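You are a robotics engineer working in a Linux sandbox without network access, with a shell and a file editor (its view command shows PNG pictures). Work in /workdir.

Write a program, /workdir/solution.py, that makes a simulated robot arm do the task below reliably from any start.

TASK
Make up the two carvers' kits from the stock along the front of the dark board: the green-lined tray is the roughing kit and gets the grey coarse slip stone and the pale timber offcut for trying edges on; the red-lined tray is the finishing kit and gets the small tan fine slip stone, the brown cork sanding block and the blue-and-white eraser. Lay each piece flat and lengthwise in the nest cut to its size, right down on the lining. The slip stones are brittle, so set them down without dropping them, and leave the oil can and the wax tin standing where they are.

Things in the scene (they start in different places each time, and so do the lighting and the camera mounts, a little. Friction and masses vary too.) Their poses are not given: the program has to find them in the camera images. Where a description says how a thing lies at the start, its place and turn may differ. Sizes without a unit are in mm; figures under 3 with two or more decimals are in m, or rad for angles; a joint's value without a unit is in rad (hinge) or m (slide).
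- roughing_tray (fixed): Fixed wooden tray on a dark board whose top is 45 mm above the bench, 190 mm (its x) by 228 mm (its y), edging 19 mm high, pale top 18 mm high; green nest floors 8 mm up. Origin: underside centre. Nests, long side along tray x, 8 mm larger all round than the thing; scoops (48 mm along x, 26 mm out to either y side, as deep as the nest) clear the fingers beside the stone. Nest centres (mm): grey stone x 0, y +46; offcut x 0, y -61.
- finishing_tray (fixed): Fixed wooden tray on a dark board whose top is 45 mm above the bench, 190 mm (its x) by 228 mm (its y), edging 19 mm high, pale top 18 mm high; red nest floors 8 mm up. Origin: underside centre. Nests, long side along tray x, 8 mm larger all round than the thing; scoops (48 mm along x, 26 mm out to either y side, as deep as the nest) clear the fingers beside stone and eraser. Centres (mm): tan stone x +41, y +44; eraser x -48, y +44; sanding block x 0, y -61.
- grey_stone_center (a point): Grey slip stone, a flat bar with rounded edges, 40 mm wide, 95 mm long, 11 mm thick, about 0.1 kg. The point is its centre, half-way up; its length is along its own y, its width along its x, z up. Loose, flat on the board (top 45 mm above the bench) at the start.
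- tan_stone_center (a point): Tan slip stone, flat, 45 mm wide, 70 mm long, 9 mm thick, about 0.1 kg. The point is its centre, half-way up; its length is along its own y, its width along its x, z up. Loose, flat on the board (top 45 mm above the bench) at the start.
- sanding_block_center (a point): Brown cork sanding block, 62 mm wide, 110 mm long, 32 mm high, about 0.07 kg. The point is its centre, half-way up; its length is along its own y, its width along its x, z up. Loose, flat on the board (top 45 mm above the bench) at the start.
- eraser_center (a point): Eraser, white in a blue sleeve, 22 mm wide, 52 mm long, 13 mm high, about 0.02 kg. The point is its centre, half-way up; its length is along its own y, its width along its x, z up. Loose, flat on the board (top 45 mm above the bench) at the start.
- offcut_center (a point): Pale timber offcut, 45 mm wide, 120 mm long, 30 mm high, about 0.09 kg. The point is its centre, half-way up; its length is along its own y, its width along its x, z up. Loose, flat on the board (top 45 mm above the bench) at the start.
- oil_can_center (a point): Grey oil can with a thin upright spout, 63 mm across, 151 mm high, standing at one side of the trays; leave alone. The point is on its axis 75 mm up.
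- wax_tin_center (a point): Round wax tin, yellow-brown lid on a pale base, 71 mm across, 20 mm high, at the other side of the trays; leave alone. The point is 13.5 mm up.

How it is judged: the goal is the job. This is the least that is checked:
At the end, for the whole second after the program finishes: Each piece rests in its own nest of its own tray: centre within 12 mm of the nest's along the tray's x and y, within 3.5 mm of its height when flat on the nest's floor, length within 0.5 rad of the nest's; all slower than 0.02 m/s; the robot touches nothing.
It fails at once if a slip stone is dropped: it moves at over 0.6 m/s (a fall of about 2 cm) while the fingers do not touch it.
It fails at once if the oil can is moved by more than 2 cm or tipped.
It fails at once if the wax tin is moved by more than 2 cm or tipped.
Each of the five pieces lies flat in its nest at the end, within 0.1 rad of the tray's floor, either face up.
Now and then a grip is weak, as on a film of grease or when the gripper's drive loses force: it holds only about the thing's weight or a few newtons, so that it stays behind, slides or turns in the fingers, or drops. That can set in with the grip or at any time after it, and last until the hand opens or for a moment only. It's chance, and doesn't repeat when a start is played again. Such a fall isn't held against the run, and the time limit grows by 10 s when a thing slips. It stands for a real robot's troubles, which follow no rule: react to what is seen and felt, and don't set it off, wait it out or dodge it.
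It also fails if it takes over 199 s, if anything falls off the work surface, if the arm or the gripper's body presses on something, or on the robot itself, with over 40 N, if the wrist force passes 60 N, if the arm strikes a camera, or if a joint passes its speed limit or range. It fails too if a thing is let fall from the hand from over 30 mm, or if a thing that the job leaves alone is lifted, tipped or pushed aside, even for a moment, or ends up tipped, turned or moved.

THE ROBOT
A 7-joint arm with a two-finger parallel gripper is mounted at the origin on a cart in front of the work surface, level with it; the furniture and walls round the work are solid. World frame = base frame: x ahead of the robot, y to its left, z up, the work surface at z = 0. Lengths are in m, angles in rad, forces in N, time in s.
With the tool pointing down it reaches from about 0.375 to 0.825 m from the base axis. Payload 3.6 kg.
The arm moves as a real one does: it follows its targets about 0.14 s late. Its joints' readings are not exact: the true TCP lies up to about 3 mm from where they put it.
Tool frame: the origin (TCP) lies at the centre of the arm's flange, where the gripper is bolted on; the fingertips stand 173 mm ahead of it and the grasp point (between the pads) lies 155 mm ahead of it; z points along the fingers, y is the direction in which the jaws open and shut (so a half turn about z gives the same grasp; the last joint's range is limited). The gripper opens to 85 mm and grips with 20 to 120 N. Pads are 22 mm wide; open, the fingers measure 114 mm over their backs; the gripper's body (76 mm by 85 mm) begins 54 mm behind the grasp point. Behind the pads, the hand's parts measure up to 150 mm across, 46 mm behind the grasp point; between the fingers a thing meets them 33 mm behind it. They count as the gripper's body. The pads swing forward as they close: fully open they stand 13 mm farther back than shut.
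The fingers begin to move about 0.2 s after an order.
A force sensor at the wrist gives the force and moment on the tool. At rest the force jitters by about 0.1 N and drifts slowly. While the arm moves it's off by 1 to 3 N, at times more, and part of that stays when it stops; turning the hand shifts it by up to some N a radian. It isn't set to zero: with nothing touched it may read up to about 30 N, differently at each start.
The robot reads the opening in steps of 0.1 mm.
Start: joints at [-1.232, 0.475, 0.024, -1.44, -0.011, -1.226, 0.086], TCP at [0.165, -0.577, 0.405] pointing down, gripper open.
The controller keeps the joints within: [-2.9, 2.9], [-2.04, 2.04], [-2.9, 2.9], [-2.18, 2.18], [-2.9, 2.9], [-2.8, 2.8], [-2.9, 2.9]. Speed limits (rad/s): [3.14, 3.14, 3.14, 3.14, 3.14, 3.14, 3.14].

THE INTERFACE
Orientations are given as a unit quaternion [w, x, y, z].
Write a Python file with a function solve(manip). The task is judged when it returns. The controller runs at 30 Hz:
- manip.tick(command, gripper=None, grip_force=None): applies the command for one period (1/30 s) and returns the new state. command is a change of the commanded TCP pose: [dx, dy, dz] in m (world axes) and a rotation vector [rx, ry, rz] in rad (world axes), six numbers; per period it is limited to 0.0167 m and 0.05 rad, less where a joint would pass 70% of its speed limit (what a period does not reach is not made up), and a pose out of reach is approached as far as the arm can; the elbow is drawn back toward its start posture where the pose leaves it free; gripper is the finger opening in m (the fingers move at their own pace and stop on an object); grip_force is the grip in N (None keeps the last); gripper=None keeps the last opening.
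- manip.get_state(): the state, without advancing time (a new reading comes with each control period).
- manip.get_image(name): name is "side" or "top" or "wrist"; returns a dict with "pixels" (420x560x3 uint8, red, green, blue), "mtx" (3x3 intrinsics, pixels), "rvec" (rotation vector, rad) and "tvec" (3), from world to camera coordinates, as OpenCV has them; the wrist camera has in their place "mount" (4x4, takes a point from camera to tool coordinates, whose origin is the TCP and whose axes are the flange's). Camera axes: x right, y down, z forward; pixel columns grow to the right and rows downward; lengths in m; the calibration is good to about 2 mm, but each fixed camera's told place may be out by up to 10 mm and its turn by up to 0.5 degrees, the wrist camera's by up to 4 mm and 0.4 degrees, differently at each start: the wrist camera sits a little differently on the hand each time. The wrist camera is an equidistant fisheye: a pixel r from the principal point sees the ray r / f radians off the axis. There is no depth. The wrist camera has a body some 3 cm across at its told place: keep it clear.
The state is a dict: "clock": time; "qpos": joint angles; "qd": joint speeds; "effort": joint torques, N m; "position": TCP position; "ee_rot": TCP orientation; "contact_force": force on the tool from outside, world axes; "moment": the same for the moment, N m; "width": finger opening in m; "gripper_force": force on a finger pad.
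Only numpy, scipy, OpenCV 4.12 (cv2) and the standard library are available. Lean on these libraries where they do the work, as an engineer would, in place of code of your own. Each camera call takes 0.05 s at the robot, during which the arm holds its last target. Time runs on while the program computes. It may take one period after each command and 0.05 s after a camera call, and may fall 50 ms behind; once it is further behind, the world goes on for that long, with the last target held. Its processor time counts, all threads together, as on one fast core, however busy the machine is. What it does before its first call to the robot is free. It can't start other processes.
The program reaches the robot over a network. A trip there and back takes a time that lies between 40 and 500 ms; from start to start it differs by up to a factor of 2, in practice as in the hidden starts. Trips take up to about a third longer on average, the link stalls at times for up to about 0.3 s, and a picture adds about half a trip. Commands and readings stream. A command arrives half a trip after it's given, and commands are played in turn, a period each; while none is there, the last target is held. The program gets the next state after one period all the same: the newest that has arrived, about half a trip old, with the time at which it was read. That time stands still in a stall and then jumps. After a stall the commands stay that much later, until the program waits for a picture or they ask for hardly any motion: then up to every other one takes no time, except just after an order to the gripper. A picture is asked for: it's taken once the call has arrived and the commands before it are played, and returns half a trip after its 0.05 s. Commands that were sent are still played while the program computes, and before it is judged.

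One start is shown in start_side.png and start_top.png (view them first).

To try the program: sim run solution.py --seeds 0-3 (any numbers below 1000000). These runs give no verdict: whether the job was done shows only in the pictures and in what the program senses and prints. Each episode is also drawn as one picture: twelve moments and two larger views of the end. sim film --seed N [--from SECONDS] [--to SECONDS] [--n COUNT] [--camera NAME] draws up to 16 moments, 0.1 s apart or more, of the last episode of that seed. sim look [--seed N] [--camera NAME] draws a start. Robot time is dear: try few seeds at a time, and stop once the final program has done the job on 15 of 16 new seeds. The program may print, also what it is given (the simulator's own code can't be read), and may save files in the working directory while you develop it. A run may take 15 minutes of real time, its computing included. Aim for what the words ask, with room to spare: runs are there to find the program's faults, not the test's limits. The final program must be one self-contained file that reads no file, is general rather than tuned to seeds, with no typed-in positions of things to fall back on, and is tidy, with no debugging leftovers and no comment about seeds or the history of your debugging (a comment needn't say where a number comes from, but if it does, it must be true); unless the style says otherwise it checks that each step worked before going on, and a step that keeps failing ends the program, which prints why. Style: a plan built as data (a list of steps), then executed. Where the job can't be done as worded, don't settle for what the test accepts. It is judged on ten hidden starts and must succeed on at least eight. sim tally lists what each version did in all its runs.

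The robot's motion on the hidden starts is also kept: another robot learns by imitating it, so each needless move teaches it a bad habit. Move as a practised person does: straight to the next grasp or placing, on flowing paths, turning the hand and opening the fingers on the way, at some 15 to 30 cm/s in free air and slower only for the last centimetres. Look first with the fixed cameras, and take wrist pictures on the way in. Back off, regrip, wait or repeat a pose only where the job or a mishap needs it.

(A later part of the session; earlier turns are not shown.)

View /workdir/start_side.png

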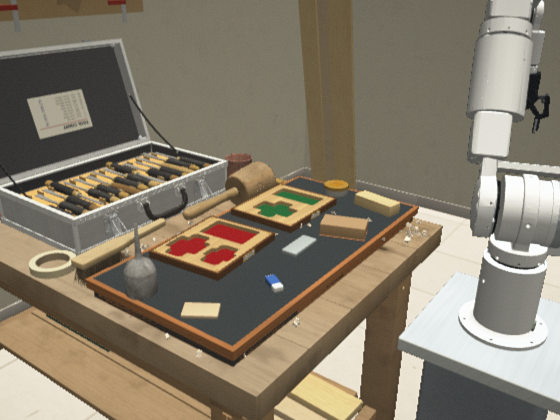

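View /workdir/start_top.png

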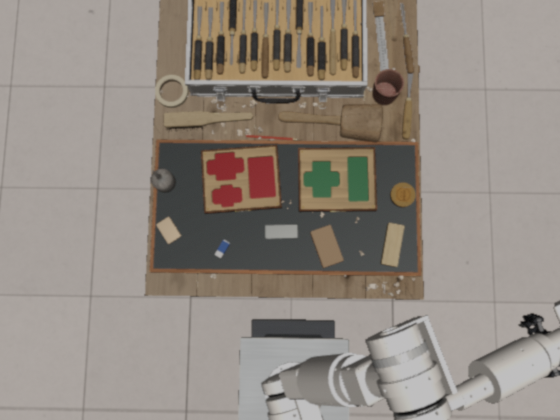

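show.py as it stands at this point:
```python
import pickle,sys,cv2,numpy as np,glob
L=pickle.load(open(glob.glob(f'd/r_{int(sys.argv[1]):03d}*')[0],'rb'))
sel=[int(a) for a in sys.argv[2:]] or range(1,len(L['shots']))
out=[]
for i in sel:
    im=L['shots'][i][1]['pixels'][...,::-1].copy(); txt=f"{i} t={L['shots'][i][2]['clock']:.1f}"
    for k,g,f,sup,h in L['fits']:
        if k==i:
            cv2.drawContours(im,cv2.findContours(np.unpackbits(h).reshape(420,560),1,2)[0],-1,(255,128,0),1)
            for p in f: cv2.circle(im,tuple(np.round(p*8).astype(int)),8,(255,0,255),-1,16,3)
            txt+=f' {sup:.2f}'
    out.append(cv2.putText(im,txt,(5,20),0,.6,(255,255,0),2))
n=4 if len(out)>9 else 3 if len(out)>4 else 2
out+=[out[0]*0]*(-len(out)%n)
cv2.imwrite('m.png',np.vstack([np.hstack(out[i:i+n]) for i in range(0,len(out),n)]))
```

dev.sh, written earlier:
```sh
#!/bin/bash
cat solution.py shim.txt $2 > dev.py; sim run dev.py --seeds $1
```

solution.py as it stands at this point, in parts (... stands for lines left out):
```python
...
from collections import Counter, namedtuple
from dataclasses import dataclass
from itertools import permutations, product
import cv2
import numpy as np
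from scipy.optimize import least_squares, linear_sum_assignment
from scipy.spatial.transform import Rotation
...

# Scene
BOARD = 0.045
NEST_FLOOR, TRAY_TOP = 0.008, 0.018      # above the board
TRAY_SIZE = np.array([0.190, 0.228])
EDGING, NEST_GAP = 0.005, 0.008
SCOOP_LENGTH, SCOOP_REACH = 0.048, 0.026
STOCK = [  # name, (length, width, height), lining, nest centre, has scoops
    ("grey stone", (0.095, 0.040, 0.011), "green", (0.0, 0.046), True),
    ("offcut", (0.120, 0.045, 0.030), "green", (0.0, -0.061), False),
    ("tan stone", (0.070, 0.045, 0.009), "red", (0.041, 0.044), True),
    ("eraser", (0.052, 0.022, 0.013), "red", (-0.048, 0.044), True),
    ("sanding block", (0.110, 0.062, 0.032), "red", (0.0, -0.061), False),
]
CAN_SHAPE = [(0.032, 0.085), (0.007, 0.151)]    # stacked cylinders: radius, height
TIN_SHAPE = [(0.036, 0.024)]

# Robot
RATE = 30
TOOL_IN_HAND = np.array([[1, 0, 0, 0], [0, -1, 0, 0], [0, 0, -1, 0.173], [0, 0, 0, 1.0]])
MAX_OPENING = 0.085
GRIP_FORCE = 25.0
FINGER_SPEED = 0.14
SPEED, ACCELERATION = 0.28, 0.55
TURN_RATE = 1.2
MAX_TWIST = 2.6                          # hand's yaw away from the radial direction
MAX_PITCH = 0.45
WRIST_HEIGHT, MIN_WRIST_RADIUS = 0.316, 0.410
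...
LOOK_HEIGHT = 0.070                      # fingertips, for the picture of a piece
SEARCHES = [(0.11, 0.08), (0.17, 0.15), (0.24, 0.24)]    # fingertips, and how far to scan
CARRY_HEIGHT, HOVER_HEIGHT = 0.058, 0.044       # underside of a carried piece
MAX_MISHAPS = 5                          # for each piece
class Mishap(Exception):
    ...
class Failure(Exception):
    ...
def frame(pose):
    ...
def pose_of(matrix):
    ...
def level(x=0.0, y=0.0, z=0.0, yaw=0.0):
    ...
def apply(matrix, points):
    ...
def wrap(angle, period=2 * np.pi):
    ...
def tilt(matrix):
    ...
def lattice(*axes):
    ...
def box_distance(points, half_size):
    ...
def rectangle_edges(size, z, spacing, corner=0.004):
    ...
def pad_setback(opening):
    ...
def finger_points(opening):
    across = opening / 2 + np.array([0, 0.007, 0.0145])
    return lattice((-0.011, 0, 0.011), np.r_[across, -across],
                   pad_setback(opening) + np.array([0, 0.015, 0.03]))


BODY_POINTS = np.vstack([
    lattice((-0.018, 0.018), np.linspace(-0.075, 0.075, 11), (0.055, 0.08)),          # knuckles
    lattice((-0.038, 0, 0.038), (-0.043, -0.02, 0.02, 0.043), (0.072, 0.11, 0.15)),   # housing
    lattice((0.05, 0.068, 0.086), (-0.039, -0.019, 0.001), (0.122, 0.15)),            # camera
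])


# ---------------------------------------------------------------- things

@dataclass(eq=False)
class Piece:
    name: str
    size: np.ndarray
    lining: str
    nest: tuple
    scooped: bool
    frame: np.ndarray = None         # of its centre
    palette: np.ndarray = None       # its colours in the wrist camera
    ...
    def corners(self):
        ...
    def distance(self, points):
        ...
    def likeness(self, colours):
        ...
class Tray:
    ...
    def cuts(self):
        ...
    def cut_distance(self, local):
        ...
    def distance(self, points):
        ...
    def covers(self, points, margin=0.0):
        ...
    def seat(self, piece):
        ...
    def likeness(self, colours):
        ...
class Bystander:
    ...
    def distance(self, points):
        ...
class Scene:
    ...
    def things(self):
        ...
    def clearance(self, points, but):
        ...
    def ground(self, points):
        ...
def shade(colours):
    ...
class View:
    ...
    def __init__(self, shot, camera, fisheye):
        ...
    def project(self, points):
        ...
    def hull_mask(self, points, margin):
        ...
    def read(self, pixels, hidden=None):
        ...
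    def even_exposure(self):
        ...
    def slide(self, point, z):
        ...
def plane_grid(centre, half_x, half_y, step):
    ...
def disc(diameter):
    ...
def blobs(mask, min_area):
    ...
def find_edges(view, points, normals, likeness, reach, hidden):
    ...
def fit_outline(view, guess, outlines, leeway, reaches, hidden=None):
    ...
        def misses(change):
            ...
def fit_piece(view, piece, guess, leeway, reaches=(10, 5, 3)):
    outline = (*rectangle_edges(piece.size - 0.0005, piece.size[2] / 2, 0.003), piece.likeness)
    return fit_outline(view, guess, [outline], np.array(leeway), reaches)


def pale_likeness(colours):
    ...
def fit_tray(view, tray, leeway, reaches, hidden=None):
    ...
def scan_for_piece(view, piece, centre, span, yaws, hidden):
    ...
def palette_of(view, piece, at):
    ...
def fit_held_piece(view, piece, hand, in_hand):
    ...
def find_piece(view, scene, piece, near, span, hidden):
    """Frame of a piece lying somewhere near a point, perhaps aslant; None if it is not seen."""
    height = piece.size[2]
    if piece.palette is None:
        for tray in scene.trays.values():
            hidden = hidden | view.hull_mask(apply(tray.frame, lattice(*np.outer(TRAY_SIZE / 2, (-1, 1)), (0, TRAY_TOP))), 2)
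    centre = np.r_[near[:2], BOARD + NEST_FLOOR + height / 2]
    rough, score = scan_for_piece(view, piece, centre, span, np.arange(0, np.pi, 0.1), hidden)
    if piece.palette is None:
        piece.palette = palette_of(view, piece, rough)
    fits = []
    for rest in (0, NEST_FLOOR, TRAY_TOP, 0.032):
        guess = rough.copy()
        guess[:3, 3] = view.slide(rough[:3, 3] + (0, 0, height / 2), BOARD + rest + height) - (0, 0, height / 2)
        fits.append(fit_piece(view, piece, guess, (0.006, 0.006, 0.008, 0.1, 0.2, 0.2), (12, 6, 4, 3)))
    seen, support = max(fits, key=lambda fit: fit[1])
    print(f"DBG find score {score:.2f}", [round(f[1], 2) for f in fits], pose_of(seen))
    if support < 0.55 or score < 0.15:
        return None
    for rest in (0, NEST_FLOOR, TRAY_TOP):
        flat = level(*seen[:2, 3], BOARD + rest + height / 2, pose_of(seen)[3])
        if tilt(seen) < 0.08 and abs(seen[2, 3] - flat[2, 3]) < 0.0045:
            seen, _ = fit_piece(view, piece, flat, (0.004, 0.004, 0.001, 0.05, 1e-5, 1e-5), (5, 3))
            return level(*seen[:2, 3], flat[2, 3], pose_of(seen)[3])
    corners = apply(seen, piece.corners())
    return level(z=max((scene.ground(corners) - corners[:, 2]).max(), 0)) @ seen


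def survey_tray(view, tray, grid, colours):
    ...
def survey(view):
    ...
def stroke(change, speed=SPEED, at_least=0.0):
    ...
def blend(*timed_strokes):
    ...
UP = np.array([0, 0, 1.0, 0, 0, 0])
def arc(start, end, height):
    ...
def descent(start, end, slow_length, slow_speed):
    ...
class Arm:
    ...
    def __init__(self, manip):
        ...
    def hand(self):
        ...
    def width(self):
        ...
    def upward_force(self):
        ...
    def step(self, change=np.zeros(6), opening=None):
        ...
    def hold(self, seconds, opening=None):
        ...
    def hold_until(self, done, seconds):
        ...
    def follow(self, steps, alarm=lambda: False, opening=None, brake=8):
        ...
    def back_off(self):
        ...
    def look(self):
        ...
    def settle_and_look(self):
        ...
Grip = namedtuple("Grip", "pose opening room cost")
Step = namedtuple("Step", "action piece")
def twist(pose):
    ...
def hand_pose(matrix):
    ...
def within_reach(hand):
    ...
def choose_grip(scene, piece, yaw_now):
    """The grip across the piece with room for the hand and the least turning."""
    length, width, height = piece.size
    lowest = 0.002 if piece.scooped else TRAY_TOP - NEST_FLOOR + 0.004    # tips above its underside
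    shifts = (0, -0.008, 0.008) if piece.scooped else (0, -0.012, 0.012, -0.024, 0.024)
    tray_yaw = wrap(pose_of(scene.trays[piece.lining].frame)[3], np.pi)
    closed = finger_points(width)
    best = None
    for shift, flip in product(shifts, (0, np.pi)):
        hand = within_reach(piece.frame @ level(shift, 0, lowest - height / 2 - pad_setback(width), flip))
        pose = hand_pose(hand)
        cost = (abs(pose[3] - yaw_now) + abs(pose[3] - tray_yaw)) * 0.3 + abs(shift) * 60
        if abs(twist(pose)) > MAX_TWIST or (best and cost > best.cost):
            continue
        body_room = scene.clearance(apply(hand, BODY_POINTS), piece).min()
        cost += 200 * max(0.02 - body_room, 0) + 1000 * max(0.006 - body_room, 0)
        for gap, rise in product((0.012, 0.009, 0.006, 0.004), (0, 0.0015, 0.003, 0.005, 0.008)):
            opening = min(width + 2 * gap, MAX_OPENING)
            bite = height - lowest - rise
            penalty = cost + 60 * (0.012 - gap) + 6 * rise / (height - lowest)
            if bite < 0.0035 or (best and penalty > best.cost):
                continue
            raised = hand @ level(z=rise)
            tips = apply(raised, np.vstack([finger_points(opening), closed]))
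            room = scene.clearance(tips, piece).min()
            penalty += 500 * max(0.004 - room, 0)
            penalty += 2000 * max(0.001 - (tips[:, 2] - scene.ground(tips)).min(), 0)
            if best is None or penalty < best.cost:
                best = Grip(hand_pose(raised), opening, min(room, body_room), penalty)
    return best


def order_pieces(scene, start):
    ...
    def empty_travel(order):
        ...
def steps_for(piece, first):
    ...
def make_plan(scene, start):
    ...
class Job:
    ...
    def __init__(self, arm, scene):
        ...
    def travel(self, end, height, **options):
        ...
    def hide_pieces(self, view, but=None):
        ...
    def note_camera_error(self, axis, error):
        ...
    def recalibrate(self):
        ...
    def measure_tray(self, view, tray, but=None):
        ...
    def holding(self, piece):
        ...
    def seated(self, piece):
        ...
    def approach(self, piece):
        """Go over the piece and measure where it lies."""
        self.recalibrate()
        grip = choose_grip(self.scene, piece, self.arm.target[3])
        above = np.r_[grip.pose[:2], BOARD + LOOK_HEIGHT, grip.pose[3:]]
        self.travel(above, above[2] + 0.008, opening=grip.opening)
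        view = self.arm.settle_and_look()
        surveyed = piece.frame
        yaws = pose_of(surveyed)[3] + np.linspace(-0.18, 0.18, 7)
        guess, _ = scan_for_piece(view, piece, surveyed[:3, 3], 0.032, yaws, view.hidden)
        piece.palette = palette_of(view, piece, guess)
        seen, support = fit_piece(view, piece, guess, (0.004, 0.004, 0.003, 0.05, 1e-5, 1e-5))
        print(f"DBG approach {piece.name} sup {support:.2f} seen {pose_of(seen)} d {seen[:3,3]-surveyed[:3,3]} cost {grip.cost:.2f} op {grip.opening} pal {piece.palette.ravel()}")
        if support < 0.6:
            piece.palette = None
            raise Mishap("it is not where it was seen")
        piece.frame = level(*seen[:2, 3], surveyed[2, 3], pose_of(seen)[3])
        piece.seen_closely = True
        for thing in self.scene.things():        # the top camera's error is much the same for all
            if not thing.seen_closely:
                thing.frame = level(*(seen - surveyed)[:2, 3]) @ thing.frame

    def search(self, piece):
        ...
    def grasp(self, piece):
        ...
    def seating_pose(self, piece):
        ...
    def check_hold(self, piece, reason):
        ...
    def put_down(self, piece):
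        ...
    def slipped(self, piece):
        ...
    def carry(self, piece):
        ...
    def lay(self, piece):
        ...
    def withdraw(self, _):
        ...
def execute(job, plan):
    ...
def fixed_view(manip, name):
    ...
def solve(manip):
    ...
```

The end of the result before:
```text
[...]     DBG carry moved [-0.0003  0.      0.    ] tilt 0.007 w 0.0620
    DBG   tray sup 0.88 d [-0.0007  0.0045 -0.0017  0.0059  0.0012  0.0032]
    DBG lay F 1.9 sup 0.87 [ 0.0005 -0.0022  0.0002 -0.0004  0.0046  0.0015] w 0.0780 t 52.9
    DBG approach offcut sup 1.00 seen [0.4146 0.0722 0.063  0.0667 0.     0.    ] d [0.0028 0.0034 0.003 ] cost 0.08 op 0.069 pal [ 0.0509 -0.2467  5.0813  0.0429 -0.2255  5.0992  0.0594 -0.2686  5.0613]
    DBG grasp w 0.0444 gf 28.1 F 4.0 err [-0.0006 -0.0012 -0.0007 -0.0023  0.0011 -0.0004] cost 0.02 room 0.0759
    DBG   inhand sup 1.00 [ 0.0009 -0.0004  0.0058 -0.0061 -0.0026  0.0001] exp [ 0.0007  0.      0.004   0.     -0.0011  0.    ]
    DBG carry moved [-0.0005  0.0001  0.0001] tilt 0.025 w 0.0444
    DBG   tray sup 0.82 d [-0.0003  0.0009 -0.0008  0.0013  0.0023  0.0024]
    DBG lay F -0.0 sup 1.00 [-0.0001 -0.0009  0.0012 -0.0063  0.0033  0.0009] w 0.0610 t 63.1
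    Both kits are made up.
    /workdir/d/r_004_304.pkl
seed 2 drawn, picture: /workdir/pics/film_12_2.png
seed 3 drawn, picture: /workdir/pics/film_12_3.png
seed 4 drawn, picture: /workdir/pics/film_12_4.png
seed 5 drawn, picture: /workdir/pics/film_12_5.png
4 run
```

```bash
cd /workdir; cat > edit.py <<'E'
s=open('solution.py').read()
def rep(a,b):
    global s
    assert s.count(a)==1,(a,s.count(a)); s=s.replace(a,b)
rep("nest centre, has scoops\n","nest centre, has scoops, rounding of the edges\n")
rep("(0.0, 0.046), True)","(0.0, 0.046), True, 0.003)")
rep('"green", (0.0, -0.061), False)','"green", (0.0, -0.061), False, 0.0)')
rep("(0.041, 0.044), True)","(0.041, 0.044), True, 0.003)")
rep("(-0.048, 0.044), True)","(-0.048, 0.044), True, 0.001)")
rep('"red", (0.0, -0.061), False)','"red", (0.0, -0.061), False, 0.001)')
rep("    scooped: bool\n","    scooped: bool\n    rounding: float                  # its outline is seen this far below its top\n")
rep("""    outline = (*rectangle_edges(piece.size - 0.0005, piece.size[2] / 2, 0.003), piece.likeness)
    return fit_outline(view, guess, [outline],""","""    edges = rectangle_edges(piece.size - 0.0004, piece.size[2] / 2 - piece.rounding, 0.003)
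    return fit_outline(view, guess, [(*edges, piece.likeness)],""")
rep("""        piece.frame = level(*seen[:2, 3], surveyed[2, 3], pose_of(seen)[3])
""","""        if not self.camera_notes[2]:
            self.note_camera_error(2, seen[2, 3] - surveyed[2, 3])
            self.recalibrate()
        piece.frame = level(*seen[:2, 3], surveyed[2, 3], pose_of(seen)[3])
""")
rep("""    for rest in (0, NEST_FLOOR, TRAY_TOP):
        flat""","""    for rest in (NEST_FLOOR, TRAY_TOP) if scene.ground(seen[:3, 3]) > BOARD else (0,):
        flat""")
rep("abs(seen[2, 3] - flat[2, 3]) < 0.0045","abs(seen[2, 3] - flat[2, 3]) < 0.005")
rep("""        cost = (abs(pose[3] - yaw_now) + abs(pose[3] - tray_yaw)) * 0.3 + abs(shift) * 60
""","""        turning = abs(pose[3] - yaw_now) + abs(pose[3] - tray_yaw) + abs(twist(pose)) / 2
        cost = 0.3 * turning + 60 * abs(shift)
""")
rep("[round(f[1], 2) for f in fits]","np.array([f[1] for f in fits])")
open('solution.py','w').write(s)
E
python3 edit.py
cat > drop.txt <<'E'
_rng=np.random.default_rng(); _D={'done':set(),'at':None,'n':0}
_carry=Job.carry
def carry(self,piece):
    if piece.name not in _D['done']:
        _D['done'].add(piece.name); _D['at']=float(_rng.uniform(0.0,0.16)); _D['job']=self; _D['p']=piece
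    try: return _carry(self,piece)
    finally: _D['at']=None
Job.carry=carry
def _inject(s,c,g,f):
    if _D['at'] is not None:
        j,p=_D['job'],_D['p']
        if np.linalg.norm(j.arm.target[:2]-j.scene.trays[p.lining].seat(p)[:2,3])<_D['at']+.04 and j.arm.target[2]>.085:
            print('INJECT',p.name,j.arm.state['clock']); _D['at']=None; _D['n']=7; return c,p.size[1]+.003,f
    if _D['n']:
        _D['n']-=1
        if not _D['n'] and g is None: return c,0.0,f
    return c,g,f
E
./dev.sh 6-7 drop.txt | grep -v -E "inhand|approach .* sup|tray sup|DBG carry" | cut -c1-200
```

```text
seed 6: ran (50.26 s, 0.45 s of it while the program computed)
  peaks (forces smoothed over 0.04 s; joint_speed as a share of its limit): {'wrist_N': 17.16, 'joint_speed': 0.28}
  printed:
    DBG grasp w 0.0391 gf 26.6 F -1.0 err [-0.0004  0.0006 -0.0004 -0.0004  0.0015  0.0011] cost 0.57 room 0.0177
    INJECT grey stone 7.3417
    grey stone, carry: it slipped from the fingers
    DBG t 8.4417 [ 0.5898  0.1756  0.1121  0.0023 -0.0037  0.0038]
    DBG find score 0.86 [1. 1. 1. 1.] [0.5789 0.1271 0.0629 0.0108 0.1561 0.0348]
    DBG found [0.5789 0.1271 0.0665 0.0108 0.1561 0.0348] laid False
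    DBG grasp w 0.0390 gf 27.4 F 4.8 err [ 0.0004  0.0003 -0.     -0.0001 -0.0003  0.0001] cost 2.26 room 0.0005
    DBG lay F 17.8 sup 1.00 [ 0.0009 -0.0001 -0.0005  0.0093  0.008  -0.0004] w 0.0560 t 19.8
    DBG grasp w 0.0444 gf 26.5 F -0.7 err [-0.0002  0.0001 -0.0004 -0.0001  0.0007  0.0008] cost 0.59 room 0.0652
    INJECT offcut 26.1083
    offcut, carry: it slipped from the fingers
    DBG t 27.2417 [ 0.5771  0.158   0.1215 -2.8727  0.0047 -0.0012]
    DBG find score 0.37 [0.7973 0.9868 1.     0.9861] [0.5404 0.1956 0.0787 0.5564 0.0197 0.0271]
    DBG found [0.5409 0.1953 0.078  0.5493 0.     0.    ] laid False
    DBG grasp w 0.0444 gf 26.9 F 3.9 err [ 0.001   0.0005 -0.0001 -0.0001 -0.0033 -0.0006] cost 0.35 room 0.0140
    DBG lay F 0.1 sup 1.00 [-0.0014  0.0004  0.0009  0.0031  0.0039  0.0003] w 0.0610 t 38.8
    DBG grasp w 0.0441 gf 26.2 F -1.1 err [-0.0002 -0.     -0.0007 -0.      0.0005  0.0003] cost 0.47 room 0.0421
    INJECT tan stone 44.5167
    tan stone, carry: it slipped from the fingers
    DBG t 46.1917 [ 0.5862  0.0092  0.1093  0.2487 -0.0031 -0.0003]
    DBG find score 0.41 [1. 1. 1. 1.] [0.5534 0.0414 0.0644 0.3626 0.0515 0.0173]
    DBG found [0.5534 0.0414 0.0644 0.3626 0.0515 0.0173] laid False
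    Stopped: there is no room for the hand at the tan stone
    /workdir/d/r_006_399.pkl
seed 7: ran (30.11 s, 0.49 s of it while the program computed)
  peaks (forces smoothed over 0.04 s; joint_speed as a share of its limit): {'wrist_N': 7.15, 'joint_speed': 0.32}
  printed:
    DBG grasp w 0.0207 gf 25.2 F 2.6 err [-0.0005 -0.0003 -0.0003 -0.0005  0.0002 -0.0003] cost 0.76 room 0.0456
    INJECT eraser 6.2083
    eraser, carry: it slipped from the fingers
    DBG t 7.2833 [ 0.4934 -0.1715  0.1106  2.2936  0.0007 -0.    ]
    DBG find score 0.65 [0.95  0.975 0.975 0.975] [ 0.479  -0.1965  0.0563  2.0099  0.0483 -0.0562]
    DBG found [ 0.4773 -0.1964  0.0515  1.9996  0.      0.    ] laid False
    DBG grasp w 0.0207 gf 25.4 F 6.5 err [ 0.0002 -0.0004 -0.0003  0.0001  0.     -0.0005] cost 3.26 room 0.0009
    DBG lay F 7.0 sup 0.84 [ 0.0026 -0.0013  0.0054  0.0135  0.0005  0.0045] w 0.0379 t 19.5
    DBG grasp w 0.0393 gf 25.9 F 2.9 err [-0.0008 -0.0007 -0.0005 -0.0001  0.0013 -0.0006] cost 0.12 room 0.0305
    INJECT grey stone 25.4417
    grey stone, carry: it slipped from the fingers
    DBG t 26.4667 [ 0.5742  0.2396  0.1117  0.0608 -0.0044  0.0013]
    DBG find score 0.88 [1. 1. 1. 1.] [ 0.5399  0.3041  0.0493 -0.0308  0.0259 -0.0312]
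    DBG found [ 0.5402  0.3039  0.0505 -0.039   0.      0.    ] laid False
    Stopped: there is no room for the hand at the grey stone
    /workdir/d/r_005_400.pkl
seed 6 drawn, picture: /workdir/pics/film_14_6.png
seed 7 drawn, picture: /workdir/pics/film_14_7.png
2 run
```

```bash
cd /workdir; python3 show.py 6 3 4 9 10 15; cp m.png m1.png; python3 show.py 5 3 4 5 6 9; python3 -c "
import cv2,numpy as np; cv2.imwrite('m.png',np.vstack([cv2.imread('m1.png'),cv2.imread('m.png')]))"
```

View /workdir/m.png

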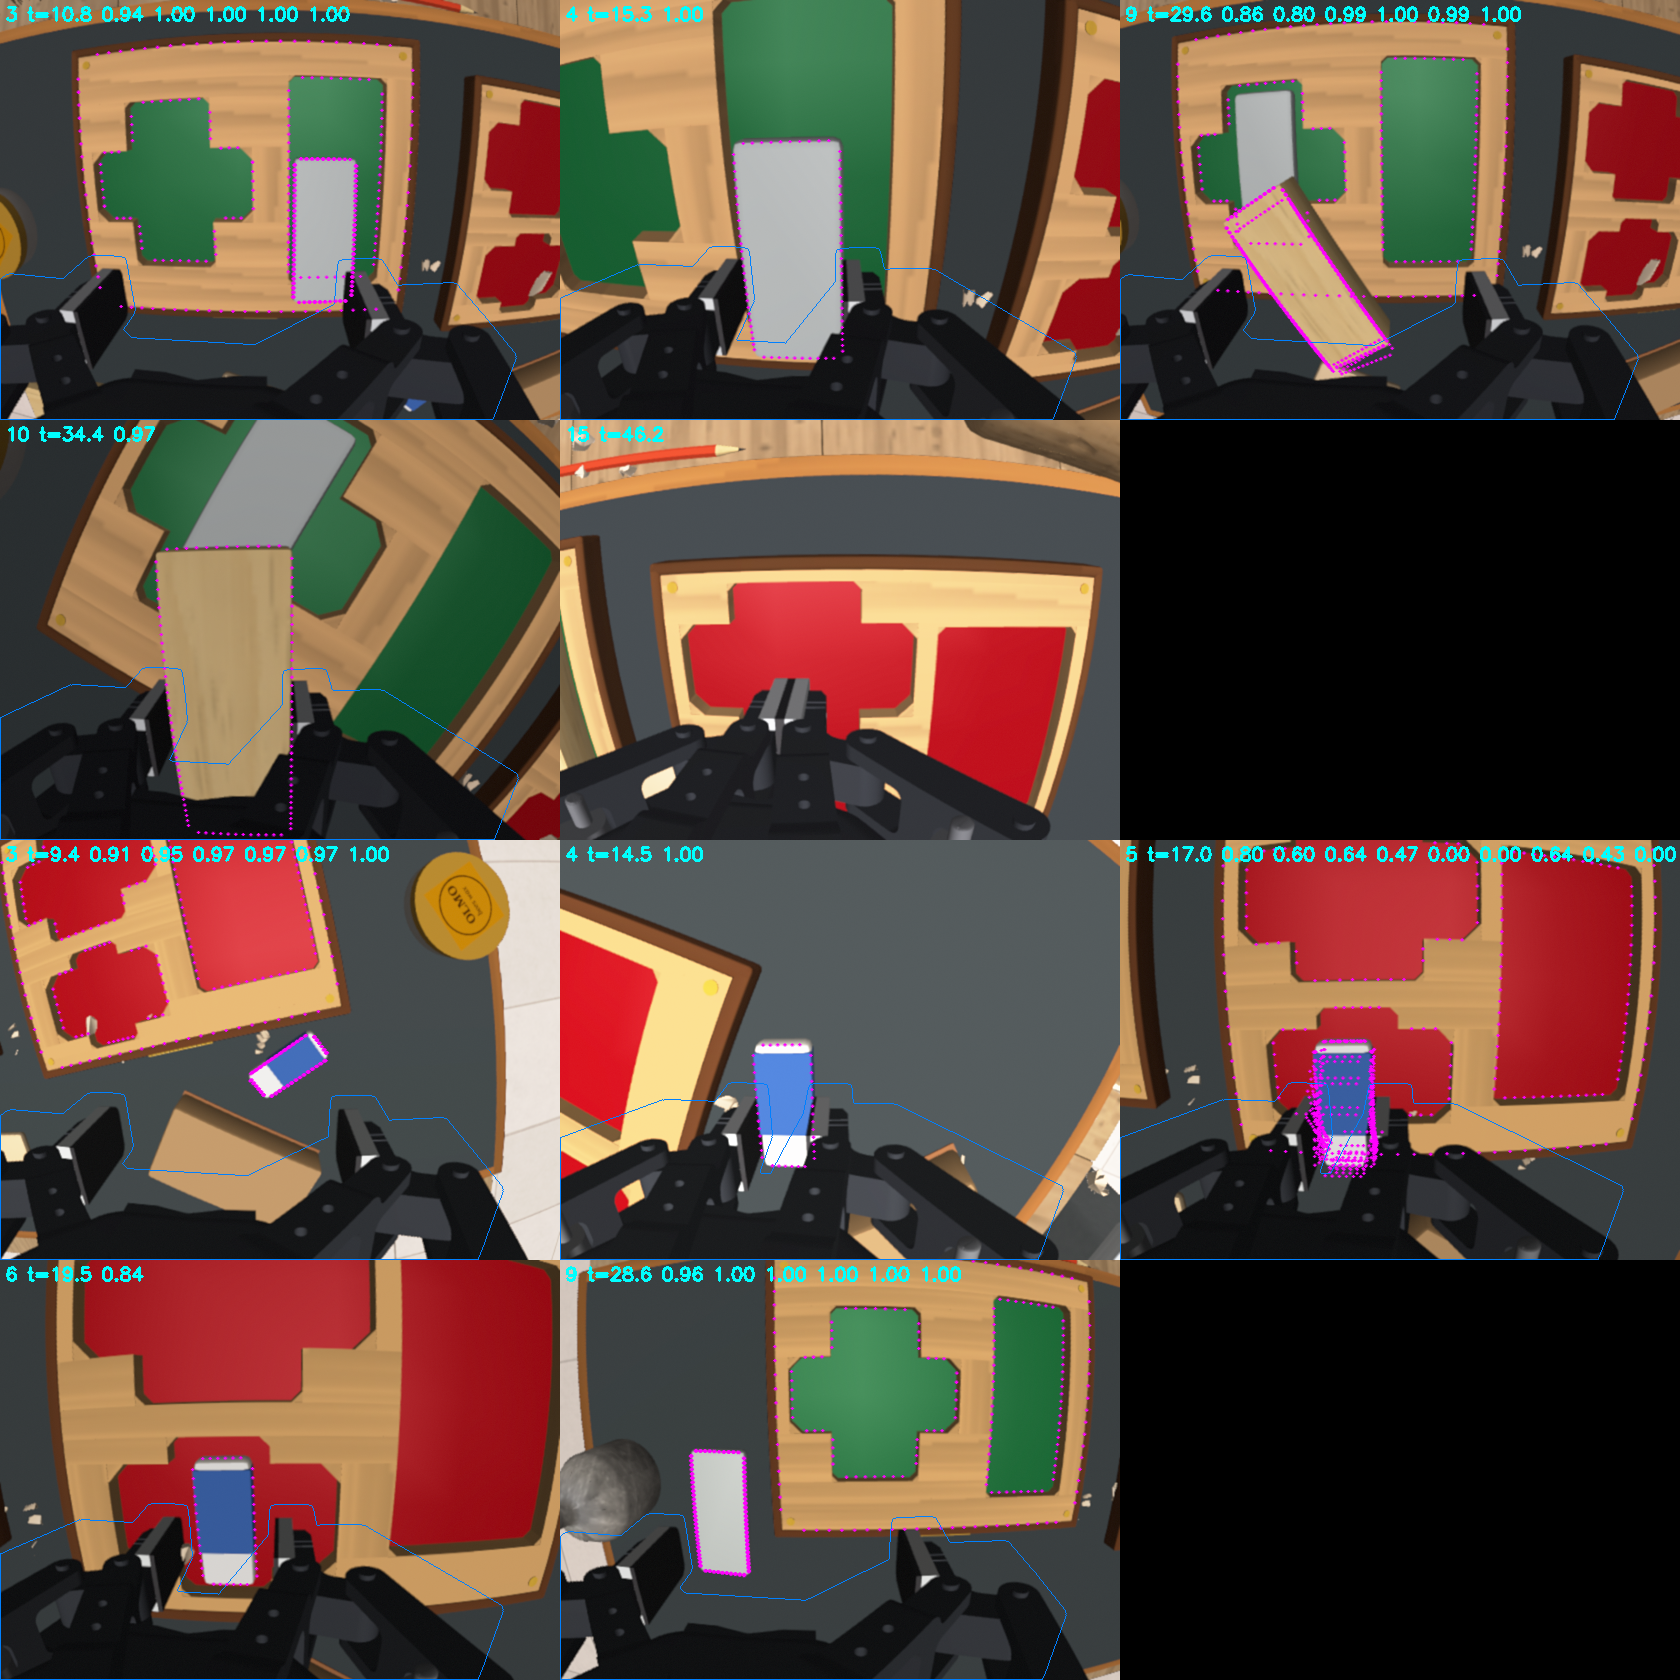

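```bash
cd /workdir; python3 show.py 6 16; python3 - <<'E'
import cv2; im=cv2.imread('m.png')[:,:560]; cv2.imwrite('m.png',cv2.resize(im,None,fx=2,fy=2,interpolation=cv2.INTER_CUBIC))
E
```

View /workdir/m.png

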